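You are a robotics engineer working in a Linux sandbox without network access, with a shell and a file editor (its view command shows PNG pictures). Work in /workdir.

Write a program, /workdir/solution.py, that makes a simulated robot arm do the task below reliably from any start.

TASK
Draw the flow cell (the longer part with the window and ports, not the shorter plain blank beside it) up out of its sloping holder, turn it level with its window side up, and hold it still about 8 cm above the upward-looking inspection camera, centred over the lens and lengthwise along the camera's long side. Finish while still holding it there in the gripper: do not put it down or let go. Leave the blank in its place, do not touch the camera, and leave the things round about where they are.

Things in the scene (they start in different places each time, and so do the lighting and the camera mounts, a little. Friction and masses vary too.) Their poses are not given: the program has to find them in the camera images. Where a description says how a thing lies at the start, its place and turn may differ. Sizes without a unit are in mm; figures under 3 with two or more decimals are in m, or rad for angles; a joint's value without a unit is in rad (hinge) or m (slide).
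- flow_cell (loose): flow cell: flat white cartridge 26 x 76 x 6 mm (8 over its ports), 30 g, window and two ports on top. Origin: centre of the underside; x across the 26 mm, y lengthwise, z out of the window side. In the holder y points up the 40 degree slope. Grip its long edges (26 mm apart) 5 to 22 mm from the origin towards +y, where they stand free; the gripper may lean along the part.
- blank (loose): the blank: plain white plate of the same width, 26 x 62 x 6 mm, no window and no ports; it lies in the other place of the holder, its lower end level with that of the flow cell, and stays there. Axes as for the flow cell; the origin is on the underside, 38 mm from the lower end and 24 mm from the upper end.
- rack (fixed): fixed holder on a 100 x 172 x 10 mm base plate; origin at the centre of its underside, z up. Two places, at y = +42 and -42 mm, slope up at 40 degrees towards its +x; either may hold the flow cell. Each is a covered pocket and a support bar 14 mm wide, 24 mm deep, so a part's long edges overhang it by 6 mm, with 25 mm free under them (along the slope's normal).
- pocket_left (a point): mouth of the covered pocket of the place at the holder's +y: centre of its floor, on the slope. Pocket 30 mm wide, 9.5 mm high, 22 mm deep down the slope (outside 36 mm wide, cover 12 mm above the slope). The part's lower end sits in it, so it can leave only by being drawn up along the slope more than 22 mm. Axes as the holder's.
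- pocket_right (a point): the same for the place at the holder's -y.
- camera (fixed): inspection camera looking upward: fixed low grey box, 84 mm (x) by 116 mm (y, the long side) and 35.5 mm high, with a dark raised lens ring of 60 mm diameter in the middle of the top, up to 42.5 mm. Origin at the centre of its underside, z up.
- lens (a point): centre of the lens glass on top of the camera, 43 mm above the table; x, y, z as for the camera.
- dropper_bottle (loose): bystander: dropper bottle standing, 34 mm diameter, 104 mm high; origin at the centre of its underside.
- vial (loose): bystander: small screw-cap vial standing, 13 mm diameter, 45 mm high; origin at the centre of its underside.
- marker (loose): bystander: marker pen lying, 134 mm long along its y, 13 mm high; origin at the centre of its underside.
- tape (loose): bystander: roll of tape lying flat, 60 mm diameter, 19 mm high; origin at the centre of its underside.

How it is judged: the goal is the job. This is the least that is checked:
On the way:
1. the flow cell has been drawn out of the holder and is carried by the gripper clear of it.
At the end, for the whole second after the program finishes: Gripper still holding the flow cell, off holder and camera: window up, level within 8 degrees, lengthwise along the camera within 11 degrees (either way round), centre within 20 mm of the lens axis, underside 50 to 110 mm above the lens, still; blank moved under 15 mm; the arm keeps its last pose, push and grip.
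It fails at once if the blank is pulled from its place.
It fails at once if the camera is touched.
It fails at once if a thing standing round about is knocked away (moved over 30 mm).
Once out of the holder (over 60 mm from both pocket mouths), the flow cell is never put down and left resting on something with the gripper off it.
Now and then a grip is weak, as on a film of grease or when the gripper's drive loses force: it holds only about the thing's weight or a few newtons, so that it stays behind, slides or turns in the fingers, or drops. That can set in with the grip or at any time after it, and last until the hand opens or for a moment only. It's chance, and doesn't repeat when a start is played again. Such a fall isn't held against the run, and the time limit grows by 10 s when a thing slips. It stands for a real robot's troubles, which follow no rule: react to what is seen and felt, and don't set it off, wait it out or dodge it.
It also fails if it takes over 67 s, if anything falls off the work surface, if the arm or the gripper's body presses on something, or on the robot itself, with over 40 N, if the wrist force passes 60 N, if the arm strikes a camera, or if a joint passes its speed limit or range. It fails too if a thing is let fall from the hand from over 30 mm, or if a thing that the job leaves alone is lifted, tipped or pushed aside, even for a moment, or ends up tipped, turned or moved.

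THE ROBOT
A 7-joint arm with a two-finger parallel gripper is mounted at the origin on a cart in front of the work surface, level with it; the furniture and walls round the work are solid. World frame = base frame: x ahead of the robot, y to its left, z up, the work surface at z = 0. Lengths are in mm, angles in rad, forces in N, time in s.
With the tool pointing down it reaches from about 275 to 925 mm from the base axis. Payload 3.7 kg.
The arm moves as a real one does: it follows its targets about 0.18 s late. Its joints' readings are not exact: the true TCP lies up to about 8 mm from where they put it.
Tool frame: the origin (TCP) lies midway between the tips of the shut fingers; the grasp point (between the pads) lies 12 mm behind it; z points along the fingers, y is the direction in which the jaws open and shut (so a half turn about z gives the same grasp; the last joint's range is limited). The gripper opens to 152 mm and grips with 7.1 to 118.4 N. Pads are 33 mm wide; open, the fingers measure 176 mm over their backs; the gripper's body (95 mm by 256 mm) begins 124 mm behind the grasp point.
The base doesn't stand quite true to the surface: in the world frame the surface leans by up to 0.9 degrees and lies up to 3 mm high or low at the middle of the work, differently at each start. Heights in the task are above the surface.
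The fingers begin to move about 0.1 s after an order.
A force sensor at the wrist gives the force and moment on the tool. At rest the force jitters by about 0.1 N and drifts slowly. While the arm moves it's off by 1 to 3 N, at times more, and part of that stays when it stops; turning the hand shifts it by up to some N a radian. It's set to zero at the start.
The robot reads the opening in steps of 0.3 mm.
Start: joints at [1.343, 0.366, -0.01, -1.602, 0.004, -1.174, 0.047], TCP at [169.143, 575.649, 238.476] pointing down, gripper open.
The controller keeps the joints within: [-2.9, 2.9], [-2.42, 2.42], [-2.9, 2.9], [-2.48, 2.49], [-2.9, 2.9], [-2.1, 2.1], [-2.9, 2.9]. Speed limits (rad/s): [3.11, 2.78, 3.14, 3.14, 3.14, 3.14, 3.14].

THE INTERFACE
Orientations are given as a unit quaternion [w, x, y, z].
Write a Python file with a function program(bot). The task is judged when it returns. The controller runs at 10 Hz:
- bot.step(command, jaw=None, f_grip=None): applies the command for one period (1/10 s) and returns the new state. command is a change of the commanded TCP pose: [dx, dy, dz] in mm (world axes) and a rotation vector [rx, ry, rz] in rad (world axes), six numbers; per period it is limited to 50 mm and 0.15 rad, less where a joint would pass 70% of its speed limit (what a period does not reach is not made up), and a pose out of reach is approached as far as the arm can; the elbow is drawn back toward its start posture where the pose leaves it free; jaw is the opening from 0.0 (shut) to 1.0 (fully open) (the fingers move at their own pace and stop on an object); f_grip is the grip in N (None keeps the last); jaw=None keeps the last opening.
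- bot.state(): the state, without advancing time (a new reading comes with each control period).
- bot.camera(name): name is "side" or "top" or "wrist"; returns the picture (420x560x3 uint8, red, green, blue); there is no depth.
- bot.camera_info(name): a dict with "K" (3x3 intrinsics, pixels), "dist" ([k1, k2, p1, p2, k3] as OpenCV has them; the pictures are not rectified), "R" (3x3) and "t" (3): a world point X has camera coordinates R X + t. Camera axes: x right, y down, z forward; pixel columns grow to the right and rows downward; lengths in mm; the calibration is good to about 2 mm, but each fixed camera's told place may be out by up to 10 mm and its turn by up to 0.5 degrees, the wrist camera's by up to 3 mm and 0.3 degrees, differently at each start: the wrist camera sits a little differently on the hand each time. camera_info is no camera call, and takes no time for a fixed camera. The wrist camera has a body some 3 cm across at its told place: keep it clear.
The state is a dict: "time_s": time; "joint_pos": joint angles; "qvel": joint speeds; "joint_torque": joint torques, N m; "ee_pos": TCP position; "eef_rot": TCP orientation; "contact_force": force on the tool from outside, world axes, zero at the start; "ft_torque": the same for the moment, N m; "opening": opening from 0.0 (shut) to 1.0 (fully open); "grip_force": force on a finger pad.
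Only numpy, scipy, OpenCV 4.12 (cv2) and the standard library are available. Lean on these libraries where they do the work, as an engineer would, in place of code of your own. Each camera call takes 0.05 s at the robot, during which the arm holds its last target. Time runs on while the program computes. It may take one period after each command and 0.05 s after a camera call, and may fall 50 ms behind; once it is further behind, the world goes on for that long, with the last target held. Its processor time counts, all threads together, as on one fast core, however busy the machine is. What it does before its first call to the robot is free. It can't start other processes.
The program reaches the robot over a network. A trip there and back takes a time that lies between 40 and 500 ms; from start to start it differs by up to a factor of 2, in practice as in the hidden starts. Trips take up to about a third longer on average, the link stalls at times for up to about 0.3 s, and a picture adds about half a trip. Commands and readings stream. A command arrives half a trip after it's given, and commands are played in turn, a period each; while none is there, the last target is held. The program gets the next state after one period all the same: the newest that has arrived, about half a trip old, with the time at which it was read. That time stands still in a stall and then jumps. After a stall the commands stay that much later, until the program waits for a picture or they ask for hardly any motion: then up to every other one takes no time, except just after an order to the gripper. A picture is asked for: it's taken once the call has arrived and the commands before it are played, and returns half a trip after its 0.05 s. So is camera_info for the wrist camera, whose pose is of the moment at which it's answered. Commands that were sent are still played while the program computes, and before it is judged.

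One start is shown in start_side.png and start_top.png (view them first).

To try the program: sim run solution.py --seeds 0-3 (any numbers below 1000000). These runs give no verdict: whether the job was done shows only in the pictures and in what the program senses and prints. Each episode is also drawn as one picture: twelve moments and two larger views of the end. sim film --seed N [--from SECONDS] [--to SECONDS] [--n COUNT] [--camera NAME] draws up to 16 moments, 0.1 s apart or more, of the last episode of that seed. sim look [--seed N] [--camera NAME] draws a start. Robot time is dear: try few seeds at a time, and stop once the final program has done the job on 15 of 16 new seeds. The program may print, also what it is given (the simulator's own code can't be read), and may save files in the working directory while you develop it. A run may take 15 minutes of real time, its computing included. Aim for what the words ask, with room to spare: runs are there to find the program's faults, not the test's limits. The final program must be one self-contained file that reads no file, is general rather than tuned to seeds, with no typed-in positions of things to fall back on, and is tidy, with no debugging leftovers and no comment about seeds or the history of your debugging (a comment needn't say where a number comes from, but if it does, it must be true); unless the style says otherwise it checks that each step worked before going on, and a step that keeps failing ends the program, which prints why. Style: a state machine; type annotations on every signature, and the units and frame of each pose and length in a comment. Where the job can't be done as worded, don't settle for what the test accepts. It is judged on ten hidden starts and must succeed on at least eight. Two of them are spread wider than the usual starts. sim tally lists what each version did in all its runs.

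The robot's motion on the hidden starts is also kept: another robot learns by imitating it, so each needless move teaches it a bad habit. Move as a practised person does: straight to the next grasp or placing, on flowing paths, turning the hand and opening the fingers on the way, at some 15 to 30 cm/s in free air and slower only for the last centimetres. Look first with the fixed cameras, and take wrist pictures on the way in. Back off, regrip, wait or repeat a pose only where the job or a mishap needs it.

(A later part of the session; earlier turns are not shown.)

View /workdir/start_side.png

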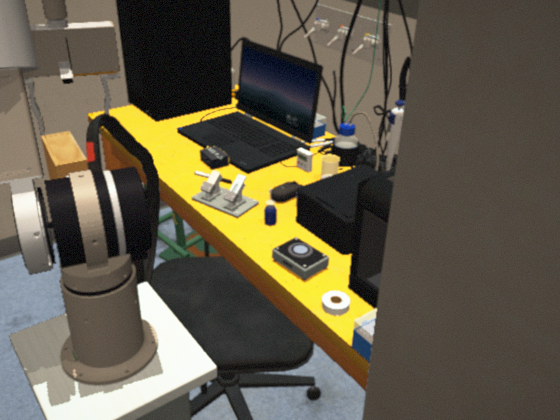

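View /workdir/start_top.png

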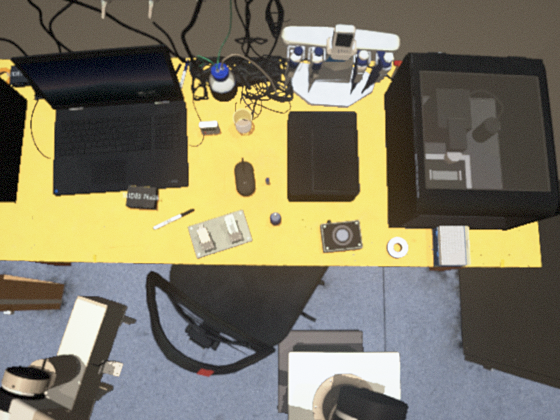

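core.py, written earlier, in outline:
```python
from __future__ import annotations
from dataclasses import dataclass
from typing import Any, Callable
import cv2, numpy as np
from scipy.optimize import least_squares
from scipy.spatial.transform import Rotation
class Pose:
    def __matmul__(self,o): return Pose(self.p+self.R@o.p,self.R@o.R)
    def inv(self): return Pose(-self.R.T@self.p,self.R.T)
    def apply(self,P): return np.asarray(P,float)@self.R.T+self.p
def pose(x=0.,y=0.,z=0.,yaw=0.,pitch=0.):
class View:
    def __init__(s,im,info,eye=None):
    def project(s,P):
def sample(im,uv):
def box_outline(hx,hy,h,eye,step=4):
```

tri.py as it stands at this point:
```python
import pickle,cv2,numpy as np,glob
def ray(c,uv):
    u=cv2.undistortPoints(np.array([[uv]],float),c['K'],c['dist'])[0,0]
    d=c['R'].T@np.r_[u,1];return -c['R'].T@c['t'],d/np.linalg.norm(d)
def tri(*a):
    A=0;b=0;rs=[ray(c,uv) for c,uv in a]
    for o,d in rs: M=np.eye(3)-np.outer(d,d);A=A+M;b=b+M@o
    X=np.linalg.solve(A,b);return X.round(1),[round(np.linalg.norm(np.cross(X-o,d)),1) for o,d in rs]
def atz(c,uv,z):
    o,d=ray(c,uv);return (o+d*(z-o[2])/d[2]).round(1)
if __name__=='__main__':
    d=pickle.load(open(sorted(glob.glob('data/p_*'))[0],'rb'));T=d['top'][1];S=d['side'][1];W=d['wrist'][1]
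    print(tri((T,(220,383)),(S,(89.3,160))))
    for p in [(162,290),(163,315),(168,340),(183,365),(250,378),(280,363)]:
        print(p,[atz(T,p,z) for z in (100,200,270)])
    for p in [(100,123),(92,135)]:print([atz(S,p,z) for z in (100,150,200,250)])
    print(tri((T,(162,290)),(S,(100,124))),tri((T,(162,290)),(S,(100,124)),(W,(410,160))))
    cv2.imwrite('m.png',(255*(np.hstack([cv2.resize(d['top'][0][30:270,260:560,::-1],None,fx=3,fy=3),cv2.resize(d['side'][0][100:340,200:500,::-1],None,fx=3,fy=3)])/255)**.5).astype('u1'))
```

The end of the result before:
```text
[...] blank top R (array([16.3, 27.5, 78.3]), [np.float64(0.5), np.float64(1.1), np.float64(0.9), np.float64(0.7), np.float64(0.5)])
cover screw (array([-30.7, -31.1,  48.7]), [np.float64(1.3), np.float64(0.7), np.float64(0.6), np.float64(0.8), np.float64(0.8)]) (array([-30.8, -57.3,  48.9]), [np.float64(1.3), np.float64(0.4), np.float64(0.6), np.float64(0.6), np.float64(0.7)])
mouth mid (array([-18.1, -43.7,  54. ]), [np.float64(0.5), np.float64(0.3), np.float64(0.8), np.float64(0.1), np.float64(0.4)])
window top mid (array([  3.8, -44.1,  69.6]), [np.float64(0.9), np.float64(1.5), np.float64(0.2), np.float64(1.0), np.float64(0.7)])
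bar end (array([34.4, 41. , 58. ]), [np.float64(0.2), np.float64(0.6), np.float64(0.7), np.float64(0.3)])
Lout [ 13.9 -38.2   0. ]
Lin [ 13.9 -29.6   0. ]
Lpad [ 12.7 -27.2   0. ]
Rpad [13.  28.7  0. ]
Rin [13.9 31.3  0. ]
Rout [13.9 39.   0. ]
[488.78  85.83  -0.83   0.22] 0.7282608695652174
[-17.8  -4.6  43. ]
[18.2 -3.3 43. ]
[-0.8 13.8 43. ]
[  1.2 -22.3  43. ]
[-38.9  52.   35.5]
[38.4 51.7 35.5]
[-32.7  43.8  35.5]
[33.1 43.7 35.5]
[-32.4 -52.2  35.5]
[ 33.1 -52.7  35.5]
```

```bash
cd /workdir; cat > g3.py <<'E'
import pickle,cv2,numpy as np
s,l=pickle.load(open('data/e0.pkl','rb'))
im=s[3][0].astype(float)
np.set_printoptions(precision=0,suppress=True,linewidth=200)
print(im[200:215,191:202].mean(0).T);print(im[198:215,313:324].mean(0).T);print(im[184:195,240:270].mean(1).T)
im=s[2][0].astype(float)
print(im[170:190,233:244].mean(0).T);print(im[155:165,321:332].mean(0).T);print(im[199:210,270:290].mean(1).T)
c=s[3][0][180:270,185:330]; y=cv2.cvtColor(c,cv2.COLOR_RGB2YCrCb)
cv2.imwrite('m.png',cv2.resize(np.vstack([c[...,::-1],cv2.cvtColor(cv2.normalize(y[...,2],None,0,255,32),8)]),None,fx=8,fy=8,interpolation=0))
E
python3 g3.py
```

View /workdir/m.png

```text
[[224. 224. 224. 223. 207. 161. 163. 165. 165. 165. 165.]
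 [163. 163. 163. 162. 158. 152. 161. 163. 163. 164. 164.]
 [ 80.  80.  80.  82. 102. 141. 154. 156. 156. 157. 156.]]
[[150. 149. 149. 142. 131. 168. 218. 222. 222. 222. 223.]
 [149. 148. 148. 140. 119. 125. 158. 161. 162. 162. 162.]
 [142. 142. 141. 134. 104.  72.  77.  78.  78.  78.  79.]]
[[218. 218. 218. 219. 215. 171. 139. 150. 156. 157. 157.]
 [158. 158. 159. 159. 156. 128. 127. 148. 155. 155. 155.]
 [ 77.  77.  77.  77.  77.  76. 111. 141. 149. 149. 149.]]
[[224. 223. 223. 221. 202. 158. 165. 166. 166. 166. 166.]
 [163. 162. 162. 161. 155. 150. 163. 164. 164. 164. 164.]
 [ 79.  79.  78.  81. 101. 139. 156. 158. 158. 158. 158.]]
[[161. 158. 150. 146. 144. 171. 215. 219. 219. 220. 220.]
 [157. 154. 147. 145. 139. 138. 157. 159. 159. 160. 160.]
 [150. 148. 141. 138. 130. 104.  80.  76.  76.  78.  78.]]
[[161. 163. 164. 165. 164. 150. 147. 204. 224. 225. 225.]
 [159. 161. 162. 163. 163. 147. 123. 149. 162. 164. 164.]
 [153. 155. 156. 156. 156. 139.  94.  78.  79.  79.  79.]]
```

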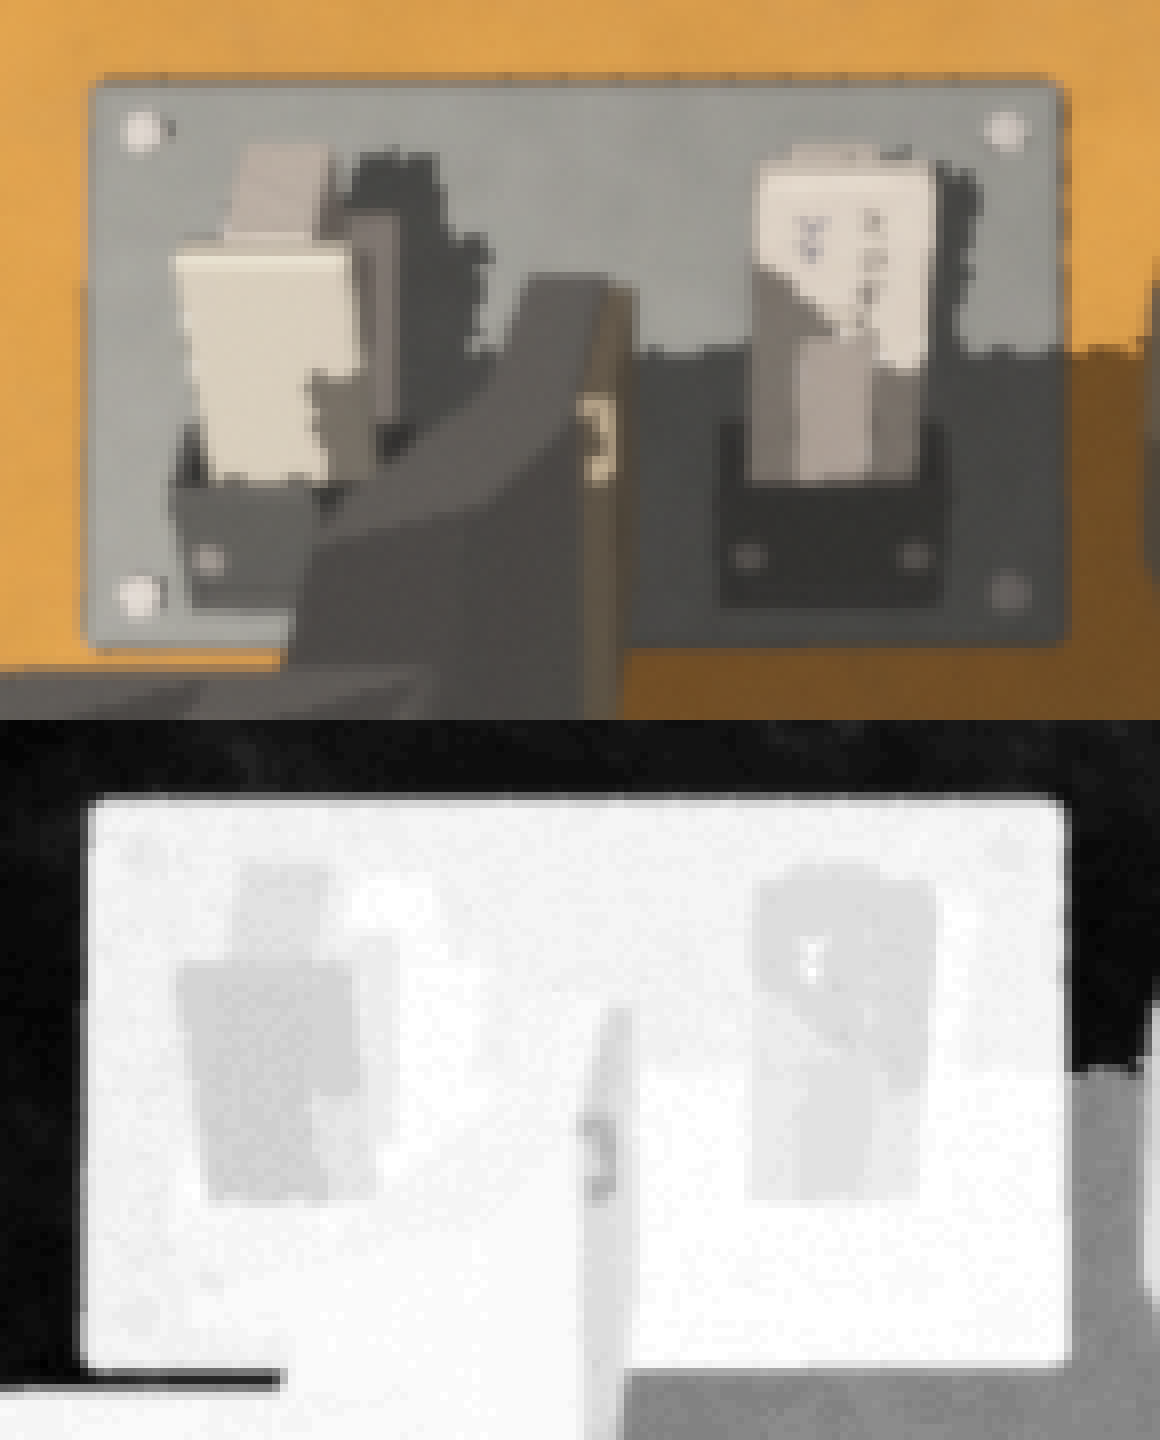

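```bash
cd /workdir; cat > g4.py <<'E'
from core import *
from tri import *
np.set_printoptions(precision=2,suppress=True,linewidth=160)
s,l=pickle.load(open('data/e0.pkl','rb'))
V=[View(s[k][0],s[k][1]) for k in range(5)]
def pl(y): return pose(*y[:4])@Pose(np.zeros(3),Rotation.from_rotvec([y[4],y[5],0]).as_matrix())
def model(m): return np.array([[a*m[0],b*m[1],11.5] for a in(1,-1) for b in(1,-1)]+[[m[2],b*42+a*m[3],m[4]] for a in(1,-1) for b in(1,-1)])
X0=np.array([[527.43,321.09,-7.96,-.204,0,.03],[524.04,325.01,-2.18,-.195,0,0],[519.6,330.2,4.48,-.194,0,0],[519.69,327.47,6.57,-.19,0,0],[519.46,326.88,6.36,-.188,0,0]])
m0=np.array([41,77,-30.7,13,48.8]);U=[];W=[]
for v,x in zip(V,X0):
    d=cv2.GaussianBlur(v.light,(0,0),1)-cv2.GaussianBlur(v.light,(0,0),2.)
    uv=v.project(pl(x).apply(model(m0)));u=[];w=[]
    for c in uv:
        c=np.round(c).astype(int);p=d[c[1]-3:c[1]+4,c[0]-3:c[0]+4];i,j=np.unravel_index(p.argmax(),p.shape);y,x_=c[1]+i-3,c[0]+j-3
        f=lambda a,b,c:.5*(a-c)/(a-2*b+c)
        u.append([x_+f(*d[y,x_-1:x_+2]),y+f(*d[y-1:y+2,x_])]);w.append(p.max()>.03)
    U.append(np.array(u));W.append(np.array(w,float))
W[3][4]=0;W[4][[2,4,6]]=0
def res(z):
    r=[((v.project(pl(z[5+6*i:11+6*i]).apply(model(z[:5])))-U[i])*W[i][:,None]).ravel() for i,v in enumerate(V)]
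    X=z[5:].reshape(5,6);return np.r_[np.concatenate(r),((X[:,4:]-X[:,4:].mean(0))/.01).ravel()]
r=least_squares(res,np.r_[m0,X0.ravel()],loss='cauchy',f_scale=.3,x_scale='jac')
print(r.x[:5]);X=r.x[5:].reshape(5,6);print(np.c_[X[:,:3],np.degrees(X[:,3:])]);print(r.fun[:80].reshape(5,16))
C=[]
for k,v in enumerate(V):
    E=(pl(X[k]).inv()@v.eye).inv();C.append(dict(s[k][1],R=E.R,t=E.p))
src=open('g2.py').read();exec(src[src.index('O=['):src.index('# fingers')])
E
python3 g4.py
```

```text
[ 40.18  75.18 -30.17  12.89  49.91]
[[519.45 328.91   7.66 -10.8    1.39  -0.22]
 [520.49 327.66   7.93 -10.95   1.44  -0.28]
 [519.14 329.95  10.07 -10.77   1.45  -0.24]
 [519.87 327.44   9.37 -10.85   1.45  -0.27]
 [519.46 326.88   8.08 -10.93   1.47  -0.26]]
[[ 0.19 -0.18 -2.11 -3.75 -0.01  0.06 -0.05 -0.04 -0.11  0.11  0.14  0.01  0.02  0.06 -0.09 -0.05]
 [ 0.06 -0.07 -0.47  0.03 -0.07  0.21  0.06  0.06 -0.04 -0.06  0.11 -0.01  0.09 -0.04 -0.06 -0.03]
 [ 0.03  0.12  0.03 -0.11  0.54 -0.11 -0.28  0.   -0.15  0.02  0.06  0.05 -0.14 -0.02  0.23  0.03]
 [ 0.15  0.01 -0.01  0.04 -0.19  0.03  0.12 -0.08 -0.   -0.   -0.05 -0.01  4.38  4.58 -0.04 -0.02]
 [ 0.01 -0.01 -0.01  0.05  0.    0.    0.25 -0.03  0.   -0.   -0.06 -0.02 -0.    0.   -0.07  0.01]]
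screw (array([40.2, 75.3, 10.8]), [np.float64(0.8), np.float64(0.3), np.float64(0.2), np.float64(0.5), np.float64(0.5)])
cell top L (array([ 26.8, -29.4,  87.2]), [np.float64(0.5), np.float64(0.9), np.float64(0.2), np.float64(0.1), np.float64(0.7)])
cell top R (array([ 26.8, -54.3,  87.5]), [np.float64(0.4), np.float64(0.8), np.float64(0.2), np.float64(0.3), np.float64(0.2)])
blank top L (array([16.5, 54.5, 78.2]), [np.float64(0.9), np.float64(1.2), np.float64(0.3), np.float64(0.2), np.float64(0.2)])
blank top R (array([16.3, 29.3, 77.7]), [np.float64(0.2), np.float64(1.1), np.float64(0.5), np.float64(0.4), np.float64(0.3)])
cover screw (array([-30.2, -29.2,  49.9]), [np.float64(0.1), np.float64(0.2), np.float64(0.2), np.float64(0.1), np.float64(0.0)]) (array([-30.2, -55.1,  50.2]), [np.float64(0.1), np.float64(0.3), np.float64(0.4), np.float64(0.3), np.float64(0.2)])
mouth mid (array([-17.7, -41.6,  54.6]), [np.float64(1.6), np.float64(0.6), np.float64(0.5), np.float64(0.8), np.float64(0.7)])
window top mid (array([  4.1, -41.8,  69.4]), [np.float64(0.5), np.float64(1.2), np.float64(0.8), np.float64(0.4), np.float64(0.4)])
bar end (array([34.3, 42.1, 56.3]), [np.float64(0.1), np.float64(0.4), np.float64(0.5), np.float64(0.1)])
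```

```bash
cd /workdir; cat > solution.py <<'E'
"""Draw the flow cell out of its holder and hold it level over the inspection camera.

Units: mm, rad, N, s.  Frames:
  world   robot base: x ahead, y left, z up.
  tool    origin at the TCP, z along the fingers, y along the jaws' travel.
  holder  centre of the plate's underside, z up, slopes rising towards +x.
  slot    centre of a pocket mouth's floor, x up the slope, z along its normal.
  cell    centre of the flow cell's underside, x lengthwise, z out of the window side.
  scope   the inspection camera: centre of its underside, y the long side, z up.
"""
from __future__ import annotations

from dataclasses import dataclass
from enum import Enum, auto
from typing import Any, Callable, Sequence

import cv2
import numpy as np
from scipy.interpolate import BPoly
from scipy.optimize import least_squares
from scipy.spatial.transform import Rotation

Array = np.ndarray
cv2.setNumThreads(1)


# ---------------------------------------------------------------- geometry

@dataclass(frozen=True)
class Pose:
    """A frame in its parent frame: origin p (mm), axes the columns of R."""
    p: Array
    R: Array

    def __matmul__(self, other: Pose) -> Pose:
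        return Pose(self.p + self.R @ other.p, self.R @ other.R)

    def inv(self) -> Pose:
        return Pose(-self.R.T @ self.p, self.R.T)

    def apply(self, points: Array | Sequence[float]) -> Array:
        """Points (mm) from this frame into the parent frame."""
        return np.asarray(points, float) @ self.R.T + self.p

    def moved(self, shift: Array | Sequence[float]) -> Pose:
        """The same frame shifted by `shift` (mm, parent axes)."""
        return Pose(self.p + shift, self.R)

    @property
    def yaw(self) -> float:
        return float(np.arctan2(self.R[1, 0], self.R[0, 0]))


def pose(x: float = 0, y: float = 0, z: float = 0,
         yaw: float = 0, pitch: float = 0, roll: float = 0) -> Pose:
    """Origin in mm; turned by yaw about z, then pitch (raises +x), then roll about x (rad)."""
    turn = Rotation.from_euler("ZYX", [yaw, -pitch, roll])
    return Pose(np.array([x, y, z], float), turn.as_matrix())


def turn_between(a: Pose, b: Pose) -> Array:
    """Rotation vector (rad, parent axes) that turns a into b."""
    return Rotation.from_matrix(b.R @ a.R.T).as_rotvec()


def tool_pose(state: dict[str, Any]) -> Pose:
    """The TCP as the joints read it (world, mm)."""
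    w, x, y, z = state["eef_rot"]
    return Pose(np.array(state["ee_pos"], float), Rotation.from_quat([x, y, z, w]).as_matrix())


# ---------------------------------------------------------------- things, hand and task

SLOPE = np.radians(40)
PLATE = (50.0, 86.0, 10.0)          # holder plate: half x, half y, height (mm)
SCOPE = (42.0, 58.0, 35.5)          # inspection camera: half x, half y, height (mm)
CELL = (38.0, 13.0, 6.0)            # flow cell: half x, half y, height (mm)
LENS_Z, LENS_RADIUS = 43.0, 18.0    # mm, scope frame
POCKET_DEPTH = 22.0                 # mm along slot x
# The two slots (holder frame, mm) and the flow cell fully home in one (slot frame, mm).
SLOTS = tuple(pose(-10.8, y, 48.3, pitch=SLOPE) for y in (42.0, -42.0))
SEATED = pose(CELL[0] - POCKET_DEPTH)
# Screw heads on the plate and on the pocket covers (holder frame, mm).
SCREWS = np.array([[x, y, 11.5] for x in (40.2, -40.2) for y in (75.6, -75.6)]
                  + [[-30.3, y, 50.0] for y in (55.0, 29.0, -29.0, -55.0)])

JAW_SPAN = 152.0                    # mm at opening 1.0
JAW_READY = 50.0                    # mm between the pads on the way in
GRIP_FORCE = 25.0                   # N
PAD_DEPTH = 12.0                    # mm from the TCP back to the grasp point
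LEAN = np.radians(25)               # of the hand along the cell; keeps its body off the furniture
GRASP_X = 13.0                      # mm, cell frame
DRAW = 33.0                         # mm along slot x
HOLD_HEIGHT = 80.0                  # mm from the lens up to the cell's underside
OVER_CHAIR = 300.0                  # mm, world z of the TCP while it crosses the chair back
# TCP from which the wrist camera sees the whole holder ahead of the fingers (holder frame, mm).
SURVEY = pose(-62, 0, 165, pitch=SLOPE - LEAN, roll=np.pi)
UP = np.array([0.0, 0.0, 1.0])


def grasp_on_cell(x: float, lean: float, depth: float = PAD_DEPTH) -> Pose:
    """TCP (cell frame) with its tips `depth` mm past the cell's mid-plane at `x` mm."""
    return pose(x, 0, CELL[2] / 2, pitch=-lean, roll=np.pi) @ pose(z=depth)


# ---------------------------------------------------------------- pictures

class View:
    """A picture with its camera model; `eye` is the camera frame (world, mm)."""

    def __init__(self, image: Array, info: dict[str, Any], eye: Pose) -> None:
        self.K, self.dist, self.eye = np.asarray(info["K"]), np.asarray(info["dist"]), eye
        self.rgb = image.astype(np.float32)
        red, green, blue = cv2.split(self.rgb)
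        total = red + green + blue + 12
        self.yellow = (red - blue) / total      # high on the bench, in light or shadow
        self.light = np.log(total)

    def project(self, points: Array) -> Array:
        """Pixels of world points (mm), for arrays of any shape."""
        q = (points - self.eye.p) @ self.eye.R
        u = q[..., :2] / q[..., 2:]
        r2 = (u * u).sum(-1, keepdims=True)
        return u * (1 + self.dist[0] * r2 + self.dist[1] * r2 * r2) * np.diag(self.K)[:2] + self.K[:2, 2]


def sample(image: Array, pixels: Array) -> Array:
    """Bilinear samples at a 2-D array of pixels."""
    return cv2.remap(image, pixels.astype(np.float32), None, cv2.INTER_LINEAR,
                     borderMode=cv2.BORDER_REPLICATE)


def grid(xs: Array, ys: Array, z: float) -> Array:
    """Points (mm) at height z: rows go with xs, columns with ys."""
    x, y = np.meshgrid(xs, ys, indexing="ij")
    return np.stack([x, y, np.full_like(x, z)], -1)


def vertex(before: Array, peak: Array, after: Array) -> Array:
    """Where the parabola through three samples peaks, in samples from the middle one."""
    return np.clip(0.5 * (before - after) / np.minimum(before - 2 * peak + after, -1e-9), -1, 1)


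def box_outline(size: Sequence[float], eye: Array) -> tuple[Array, Array]:
    """Points and anticlockwise tangents on a box's silhouette seen from `eye` (box frame, mm)."""
    hx, hy, height = size
    corners = np.array([[hx, -hy], [hx, hy], [-hx, hy], [-hx, -hy]])
    points, tangents = [], []
    for a, b in zip(corners, np.roll(corners, -1, 0)):
        length = np.linalg.norm(b - a)
        t = (b - a) / length
        z = 0.0 if (eye[:2] - a) @ [t[1], -t[0]] > 0 else height
        for s in np.linspace(5, length - 5, int(length / 4)):
            points.append([*(a + s * t), z])
            tangents.append([*t, 0])
    return np.array(points), np.array(tangents)


def find_edges(view: View, image: Array, points: Array, tangents: Array,
               reach: int) -> tuple[Array, Array, Array]:
    """Steepest outward rise within `reach` pixels of each outline point (world, mm).

    Returns its pixel, the outward normal in the picture and the size of the rise.
    """
    at = view.project(points)
    along = view.project(points + tangents) - at
    normal = along[:, ::-1] * [-1, 1] / np.linalg.norm(along, axis=1, keepdims=True)
    steps = np.arange(-reach - 1, reach + 1.1, 0.5)
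    profile = sample(image, at[:, None] + steps[:, None] * normal[:, None])
    rise = profile[:, 3:] - profile[:, :-3]
    rows, best = np.arange(len(at)), rise[:, 1:-1].argmax(1) + 1
    peak = rise[rows, best]
    offset = steps[best] + 0.75 + 0.5 * vertex(rise[rows, best - 1], peak, rise[rows, best + 1])
    return at + offset[:, None] * normal, normal, peak


def solve(errors: Callable[[Pose], Array], prior: Pose, spread: Sequence[float], start: Pose) -> Pose:
    """Robust pose that minimises pixel `errors`.

    `spread` is the prior's uncertainty in its own frame: x, y, z (mm), turns about them (rad).
    """
    scale = np.asarray(spread, float)

    def unpack(u: Array) -> Pose:
        return prior @ Pose(u[:3] * scale[:3], cv2.Rodrigues(u[3:] * scale[3:])[0])

    offset = prior.inv() @ start
    first = np.r_[offset.p, cv2.Rodrigues(offset.R)[0].ravel()] / scale
    fit = least_squares(lambda u: np.r_[errors(unpack(u)), 0.4 * u], first,
                        loss="soft_l1", f_scale=0.4, ftol=1e-3, xtol=1e-3)
    return unpack(fit.x)


def fit_box(view: View, size: Sequence[float], prior: Pose, spread: Sequence[float],
            reaches: Sequence[int], free_rows: float = np.inf) -> tuple[Pose, float]:
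    """Pose (world, mm) of a grey box on the yellow bench, and the share of its outline that fits."""
    box, support = prior, 0.0
    for reach in reaches:
        points, tangents = box_outline(size, box.inv().apply(view.eye.p))
        edge, normal, rise = find_edges(view, view.yellow, box.apply(points), tangents @ box.R.T, reach)
        seen = (rise > 0.06) & (edge[:, 1] < free_rows)

        def errors(guess: Pose) -> Array:
            return ((view.project(guess.apply(points)) - edge) * normal).sum(1)[seen]

        box = solve(errors, prior, spread, box)
        support = float((abs(errors(box)) < 1).sum() / len(points))
    return box, support


# ---------------------------------------------------------------- top camera

MAP_STEP = 4.0                                  # mm per map cell
MAP_X = np.arange(330.0, 800.0, MAP_STEP)       # the bench within reach (world, mm)
MAP_Y = np.arange(-300.0, 700.0, MAP_STEP)
MAP_YAWS = np.radians(np.arange(-90, 90, 6))


def rim_kernel(size: Sequence[float], yaw: float) -> Array:
    """Map kernel: mean over a band round the box, less the mean inside it."""
    axis = np.arange(-112.0, 113.0, MAP_STEP)
    x, y, _ = np.moveaxis(pose(yaw=-yaw).apply(grid(axis, axis, 0)), -1, 0)
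    outside = np.maximum(abs(x) - size[0], abs(y) - size[1])
    band, inside = (outside > 2) & (outside < 12), outside < -2
    return (band / band.sum() - inside / inside.sum()).astype(np.float32)


KERNELS = {size: [rim_kernel(size, yaw) for yaw in MAP_YAWS] for size in (PLATE, SCOPE)}


def best_box(bench: Array, bonus: Array, size: tuple[float, float, float]) -> Pose:
    """The box (world, mm) best ringed by bench in the map, with `bonus` added to each place."""
    scores = np.array([cv2.filter2D(bench, -1, kernel) for kernel in KERNELS[size]]) + bonus
    k, i, j = np.unravel_index(scores.argmax(), scores.shape)
    return pose(MAP_X[i], MAP_Y[j], 0, MAP_YAWS[k])


def locate_from_top(view: View) -> tuple[Pose, Pose] | None:
    """Holder and inspection camera (world, mm), or None if either is not seen."""
    pixels = view.project(grid(MAP_X, MAP_Y, 20.0))
    yellow, light = sample(view.yellow, pixels), sample(view.light, pixels)
    level = np.percentile(yellow, 75)
    bench = np.clip(2.5 * yellow / level - 0.75, 0, 1).astype(np.float32)
    dark = np.clip(np.median(light[bench > 0.9]) - light - 0.3, 0, 0.7).astype(np.float32) / 0.7
    lens = cv2.blur(dark, (19, 19)) - cv2.blur(dark, (5, 5))
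    found = []
    for size, bonus in ((PLATE, -cv2.blur(dark, (23, 23))), (SCOPE, lens)):
        box, support = fit_box(view, size, best_box(bench, bonus, size), (20, 20, 1, .002, .002, .2), (4, 2))
        if support < 0.5:
            return None
        found.append(box)
    return found[0], found[1]


# ---------------------------------------------------------------- wrist camera

FINGER_ROW = 207        # pixel row above which the fingers hide nothing


def locate_holder(view: View, guess: Pose) -> Pose | None:
    """Holder (world, mm) from its plate's outline, refined on the screw heads."""
    plate, support = fit_box(view, PLATE, guess, (20, 20, 8, .003, .003, .1), (22, 8, 2), FINGER_ROW)
    if support < 0.4:
        return None
    blobs = cv2.GaussianBlur(view.light, (0, 0), 1.2) - cv2.GaussianBlur(view.light, (0, 0), 2.4)
    heads = []
    for u, v in np.rint(view.project(plate.apply(SCREWS))).astype(int):
        _, _, _, (du, dv) = cv2.minMaxLoc(blobs[v - 2:v + 3, u - 2:u + 3])
        u, v = u + du - 2, v + dv - 2
        heads.append([u + vertex(*blobs[v, u - 1:u + 2]), v + vertex(*blobs[v - 1:v + 2, u])])

    def errors(holder: Pose) -> Array:
        return 2 * (view.project(holder.apply(SCREWS)) - heads).ravel()

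    return solve(errors, plate, (2, 2, 3, .012, .012, .005), plate)


def markings(view: View, slot: Pose) -> float:
    """How strongly the part in `slot` (world, mm) shows a window and a label."""
    face = sample(view.light, view.project(slot.apply(grid(np.arange(0.0, 39), np.arange(-10.0, 11), CELL[2]))))
    middle = face[5:22, 7:14].mean(1)
    left, right = middle - face[5:22, :2].mean(1), middle - face[5:22, -2:].mean(1)
    window = np.median(np.where(left * right > 0, np.minimum(abs(left), abs(right)), 0))
    label = cv2.morphologyEx(face, cv2.MORPH_BLACKHAT, np.ones((5, 5)))[26:, 2:-2].mean()
    return float(window + 3 * label)


# ---------------------------------------------------------------- arm

PERIOD = 0.1            # s
FREE_SPEED = 270.0      # mm/s
TURN_SPEED = 1.1        # rad/s
ACCELERATION = 600.0    # mm/s^2


class Arm:
    """Streams smooth paths and keeps the commanded TCP pose (`target`, world, mm)."""

    def __init__(self, bot: Any) -> None:
        self.bot = bot
        self.lens = bot.camera_info("wrist")
        self.state = bot.state()
        self.target = tool_pose(self.state)
        # The wrist camera in the tool frame (mm).
        self.mount = self.target.inv() @ Pose(np.asarray(self.lens["t"]), np.asarray(self.lens["R"])).inv()

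    @property
    def gap(self) -> float:
        """Between the pads (mm)."""
        return self.state["opening"] * JAW_SPAN

    def step(self, target: Pose, gap: float | None = None) -> None:
        """One period towards `target` (world, mm), ordering the pads to `gap` (mm)."""
        change = np.r_[target.p - self.target.p, turn_between(self.target, target)]
        self.state = self.bot.step(change, jaw=None if gap is None else gap / JAW_SPAN, f_grip=GRIP_FORCE)
        self.target = target

    def move(self, goal: Pose, via: Sequence[Array] = (), speed: float = FREE_SPEED,
             turning: tuple[float, float] = (0.0, 1.0), gap: float | None = None) -> None:
        """Sweep to `goal` on the Bezier curve with inner control points `via` (world, mm)."""
        u = np.linspace(0, 1, 200)
        curve = BPoly(np.array([self.target.p, *via, goal.p])[:, None], [0, 1])
        phase = np.clip((u - turning[0]) / (turning[1] - turning[0]), 0, 1)
        share = phase * phase * (3 - 2 * phase)
        turn, first = turn_between(self.target, goal), self.target.R
        moves = np.linalg.norm(np.diff(curve(u), axis=0), axis=1)
        lengths = np.hypot(moves, np.diff(share) * np.linalg.norm(turn) * speed / TURN_SPEED) + 1e-9
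        s = np.r_[0, lengths.cumsum()]
        mid = (s[1:] + s[:-1]) / 2
        left = s[-1] - mid
        pace = np.minimum.reduce([np.full_like(mid, speed), np.sqrt(2 * ACCELERATION * mid),
                                  np.sqrt(2 * ACCELERATION * left), 25 + 4.5 * left])
        times = np.r_[0, (lengths / pace).cumsum()]
        count = int(np.ceil(times[-1] / PERIOD))
        for k in np.interp(np.linspace(0, times[-1], count + 1)[1:], times, u):
            self.step(Pose(curve(k), Rotation.from_rotvec(turn * np.interp(k, u, share)).as_matrix() @ first), gap)

    def look(self, settle: int = 0) -> tuple[View, Pose]:
        """A wrist picture after `settle` periods, and the TCP (world, mm) it was taken from."""
        for _ in range(settle):
            self.step(self.target)
        image = self.bot.camera("wrist")
        self.state = self.bot.state()
        tool = tool_pose(self.state)
        return View(image, self.lens, tool @ self.mount), tool


def program(bot: Any) -> None:
    info = bot.camera_info("top")
    image = bot.camera("top")
    arm = Arm(bot)
    holder, scope = locate_from_top(View(image, info, Pose(info["t"], info["R"]).inv()))
    print("top", holder.p, holder.yaw, scope.p, scope.yaw, arm.target.p)
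    goal = holder @ SURVEY
    start = arm.target.p
    arm.move(goal, [np.r_[start[:2], OVER_CHAIR + 60], np.r_[holder.apply([-150, 0, 0])[:2], OVER_CHAIR + 70]], gap=JAW_READY)
    view, tool = arm.look(1)
    seen = locate_holder(view, holder)
    view, tool = arm.look(2)
    seen2 = locate_holder(view, holder)
    print("settle", (seen2.inv() @ seen).p, seen2.p, np.degrees(turn_between(holder, seen2)))
    seen = seen2
    scope = scope.moved(seen.p - holder.p)
    marks = [markings(view, seen @ s) for s in SLOTS]
    print(marks)
    slot = seen @ SLOTS[int(np.argmax(marks))]
    grip = grasp_on_cell(GRASP_X, LEAN)
    goal = slot @ SEATED @ grip
    arm.move(goal, [goal.apply([0, 0, -90]), goal.apply([0, 0, -55])], speed=180)
    arm.look(1)
    for _ in range(12):
        arm.step(arm.target, 0)
        print(round(arm.state["time_s"], 2), round(arm.gap, 1), round(arm.state["grip_force"], 1), (arm.state["contact_force"] @ goal.R).round(1), goal.inv().apply(arm.state["ee_pos"]).round(1))
    arm.move(goal.moved(DRAW * slot.R[:, 0]), speed=80)
    arm.look()
    goal = scope @ pose(0, 0, LENS_Z + HOLD_HEIGHT, np.pi / 2) @ grip
    arm.move(goal, [arm.target.p + 90 * UP, goal.p + 60 * UP], turning=(0.1, 0.95))
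    view, tool = arm.look(1)
    got, support = fit_box(view, SCOPE, scope, (15, 15, 8, .003, .003, .1), (16, 6, 2), FINGER_ROW)
    print("scope", got.p - scope.p, got.yaw - scope.yaw, support, arm.gap)
E
cat > hook.py <<'E'

_inner = program
def program(bot):
    import pickle, os, time, traceback
    np.set_printoptions(precision=2, suppress=True, linewidth=170)
    rec = dict(shots=[], steps=[], infos={})
    name = 'data/r_%d.pkl' % (time.time() * 1e4 % 1e10)
    print(name)
    def save(): pickle.dump(rec, open(name, 'wb'))
    class B:
        def state(s): return bot.state()
        def step(s, c, jaw=None, f_grip=None):
            r = bot.step(c, jaw=jaw, f_grip=f_grip); rec['steps'].append((np.array(c), jaw, f_grip, r)); return r
        def camera_info(s, n):
            r = bot.camera_info(n); rec['infos'][n] = (r, bot.state()); return r
        def camera(s, n):
            r = bot.camera(n); rec['shots'].append((n, r, bot.state(), len(rec['steps']))); save(); return r
    try: _inner(B())
    except Exception: print(traceback.format_exc())
    finally: save()
E
cat > t_top.py <<'E'
from solution import *
import pickle,glob,time
d=pickle.load(open(sorted(glob.glob('data/p_*'))[0],'rb'));c=d['top'][1];ims=[]
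for s in range(1,31):
    im=cv2.imread(f'pics/look_{s}.png');v=View(im[...,::-1],c,Pose(c['t'],c['R']).inv());t=time.time();r=locate_from_top(v);t=time.time()-t
    if r is None: print(s,'none')
    else:
        for b,z in zip(r,(PLATE,SCOPE)):
            for u in v.project(b.apply(box_outline(z,b.inv().apply(v.eye.p))[0])): im[round(u[1]),round(u[0])]=(0,0,255)
    ims.append(im[150:290,120:440])
print(t)
cv2.imwrite('m.png',np.vstack([np.hstack(ims[i:i+5]) for i in range(0,30,5)]))
E
python3 t_top.py
```

View /workdir/m.png

```text
0.6092700958251953
```

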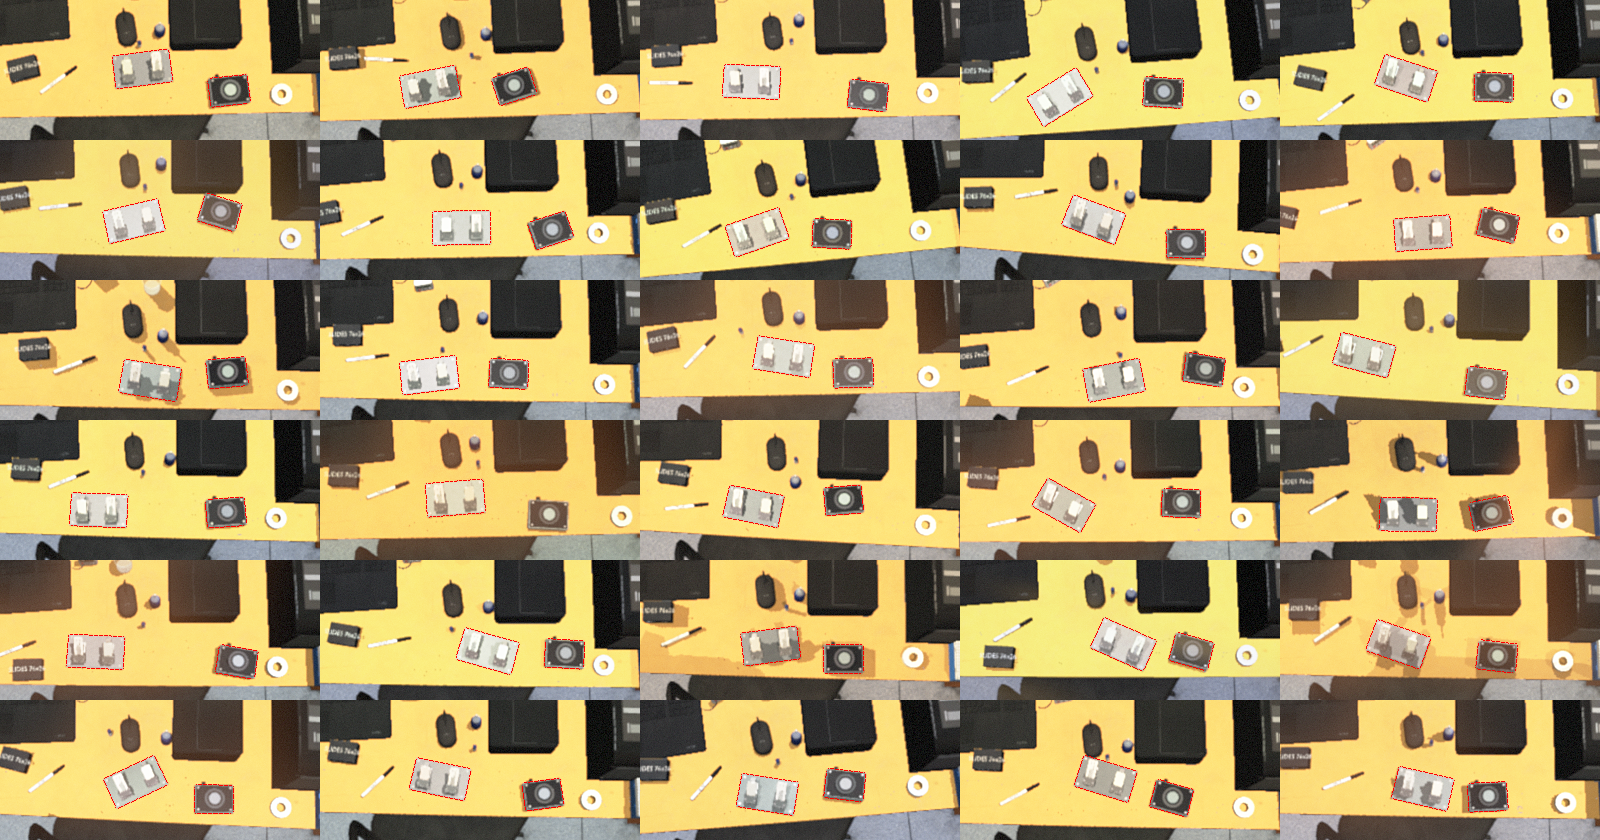

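```bash
cd /workdir; python3 - <<'E'
s=open('solution.py').read()
s=s.replace('''from scipy.interpolate''','''from scipy.fft import irfft2, rfft2
from scipy.interpolate''')
a=s.index('def rim_kernel');b=s.index('def locate_from_top')
s=s[:a]+'''def rim_filter(size: Sequence[float], yaw: float) -> Array:
    """Spectrum of a map filter: mean over a band round the box, less the mean inside it."""
    xs, ys = (np.fft.fftfreq(n) * n * MAP_STEP for n in MAP_PADDED)
    x, y, _ = np.moveaxis(pose(yaw=-yaw).apply(grid(xs, ys, 0)), -1, 0)
    outside = np.maximum(abs(x) - size[0], abs(y) - size[1])
    band, inside = (outside > 2) & (outside < 12), outside < -2
    return rfft2((band / band.sum() - inside / inside.sum()).astype(np.float32))


RIM_FILTERS = {size: np.array([rim_filter(size, yaw) for yaw in MAP_YAWS]) for size in (PLATE, SCOPE)}


def best_box(bench: Array, bonus: Array, size: tuple[float, float, float]) -> Pose:
    """The box (world, mm) best ringed by bench in the map, with `bonus` added to each place."""
    scores = irfft2(RIM_FILTERS[size] * rfft2(bench, MAP_PADDED), MAP_PADDED)
    scores = scores[:, :len(MAP_X), :len(MAP_Y)] + bonus
    k, i, j = np.unravel_index(scores.argmax(), scores.shape)
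    return pose(MAP_X[i], MAP_Y[j], 0, MAP_YAWS[k])


'''+s[b:]
s=s.replace("MAP_YAWS =","MAP_PADDED = (144, 288)                         # cells\nMAP_YAWS =")
open('solution.py','w').write(s)
E
python3 t_top.py
cat > t_path.py <<'E'
from solution import *
np.set_printoptions(precision=0,suppress=True,linewidth=200)
class A(Arm):
    def __init__(s): s.target=pose(169,575.6,238.5,1.285,0,np.pi);s.L=[]
    def step(s,t,gap=None): s.L.append(t);s.target=t
chair=np.array([(170,224),(140,295),(131,364),(170,452),(230,490),(290,510),(350,520)])
ch=np.concatenate([np.linspace(a,b,10) for a,b in zip(chair,chair[1:])])
for h in [pose(520,320),pose(480,420),pose(490,420,0,-.6),pose(490,420,0,.6),pose(480,200),pose(490,200,0,.6)]:
    a=A();st=a.target.p
    a.move(h@SURVEY,[np.r_[st[:2],OVER_CHAIR+60],np.r_[h.apply([-150,0,0])[:2],OVER_CHAIR+70]])
    P=np.array([t.p for t in a.L]);d=np.linalg.norm(P[:,None,:2]-ch,axis=2);
    print(len(P),P[:,2].max());print(np.c_[P,d.min(1),ch[d.argmin(1)][:,0]][d.min(1)<90].T)
E
python3 t_path.py
```

```text
0.0949404239654541
28 325.3262020183196
[[180. 190. 202. 214. 226. 239. 252. 266. 279. 293. 307.]
 [562. 549. 536. 521. 507. 493. 478. 464. 449. 435. 421.]
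 [283. 297. 307. 315. 320. 323. 325. 325. 324. 322. 318.]
 [ 87.  71.  54.  35.  17.   3.  19.  36.  54.  72.  90.]
 [230. 230. 230. 230. 230. 237. 243. 257. 263. 270. 277.]]
26 325.3522698113587
[[188. 198. 210. 222. 234. 247. 260. 273. 287. 300. 314. 329. 343. 358.]
 [558. 549. 539. 529. 519. 509. 498. 489. 479. 469. 460. 452. 444. 437.]
 [299. 309. 317. 322. 325. 325. 324. 322. 317. 310. 302. 292. 279. 264.]
 [ 80.  67.  53.  40.  26.  12.   3.  15.  29.  42.  53.  64.  74.  84.]
 [230. 230. 230. 237. 243. 250. 257. 270. 277. 297. 303. 317. 330. 343.]]
30 325.2965533307291
[[188. 198. 208. 219. 230. 241. 252. 264. 275. 287. 299. 311. 323. 335. 348. 360. 373. 386. 398. 411. 422.]
 [569. 565. 561. 557. 553. 548. 544. 539. 535. 530. 525. 520. 514. 509. 503. 497. 491. 485. 479. 472. 466.]
 [295. 305. 312. 317. 321. 324. 325. 325. 324. 322. 319. 315. 310. 303. 295. 285. 273. 260. 244. 225. 205.]
 [ 89.  81.  74.  67.  60.  52.  44.  36.  28.  20.  13.   6.   1.   9.  16.  25.  37.  50.  64.  77.  90.]
 [230. 230. 230. 243. 250. 257. 263. 277. 283. 290. 303. 310. 323. 337. 343. 350. 350. 350. 350. 350. 350.]]
24 325.2805378511469
[[181. 194. 208. 223. 239. 255. 272. 289. 307.]
 [561. 547. 531. 515. 498. 482. 466. 450. 435.]
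 [285. 301. 312. 319. 323. 325. 325. 322. 317.]
 [ 86.  68.  47.  26.   6.  16.  36.  57.  76.]
 [230. 230. 230. 230. 243. 250. 263. 270. 283.]]
30 325.3171093411561
[[177. 185. 193. 201. 210. 220. 229. 239. 248.]
 [557. 540. 523. 504. 486. 467. 448. 429. 410.]
 [282. 295. 305. 312. 317. 321. 324. 325. 325.]
 [ 85.  67.  47.  27.   7.  14.  35.  56.  77.]
 [223. 223. 217. 217. 217. 210. 210. 210. 210.]]
29 325.2824845954849
[[179. 188. 198. 208. 219. 230. 241. 252.]
 [552. 532. 511. 488. 466. 443. 421. 398.]
 [282. 295. 305. 312. 317. 321. 324. 325.]
 [ 79.  58.  34.  11.  14.  39.  64.  89.]
 [223. 217. 217. 217. 210. 210. 203. 203.]]
```

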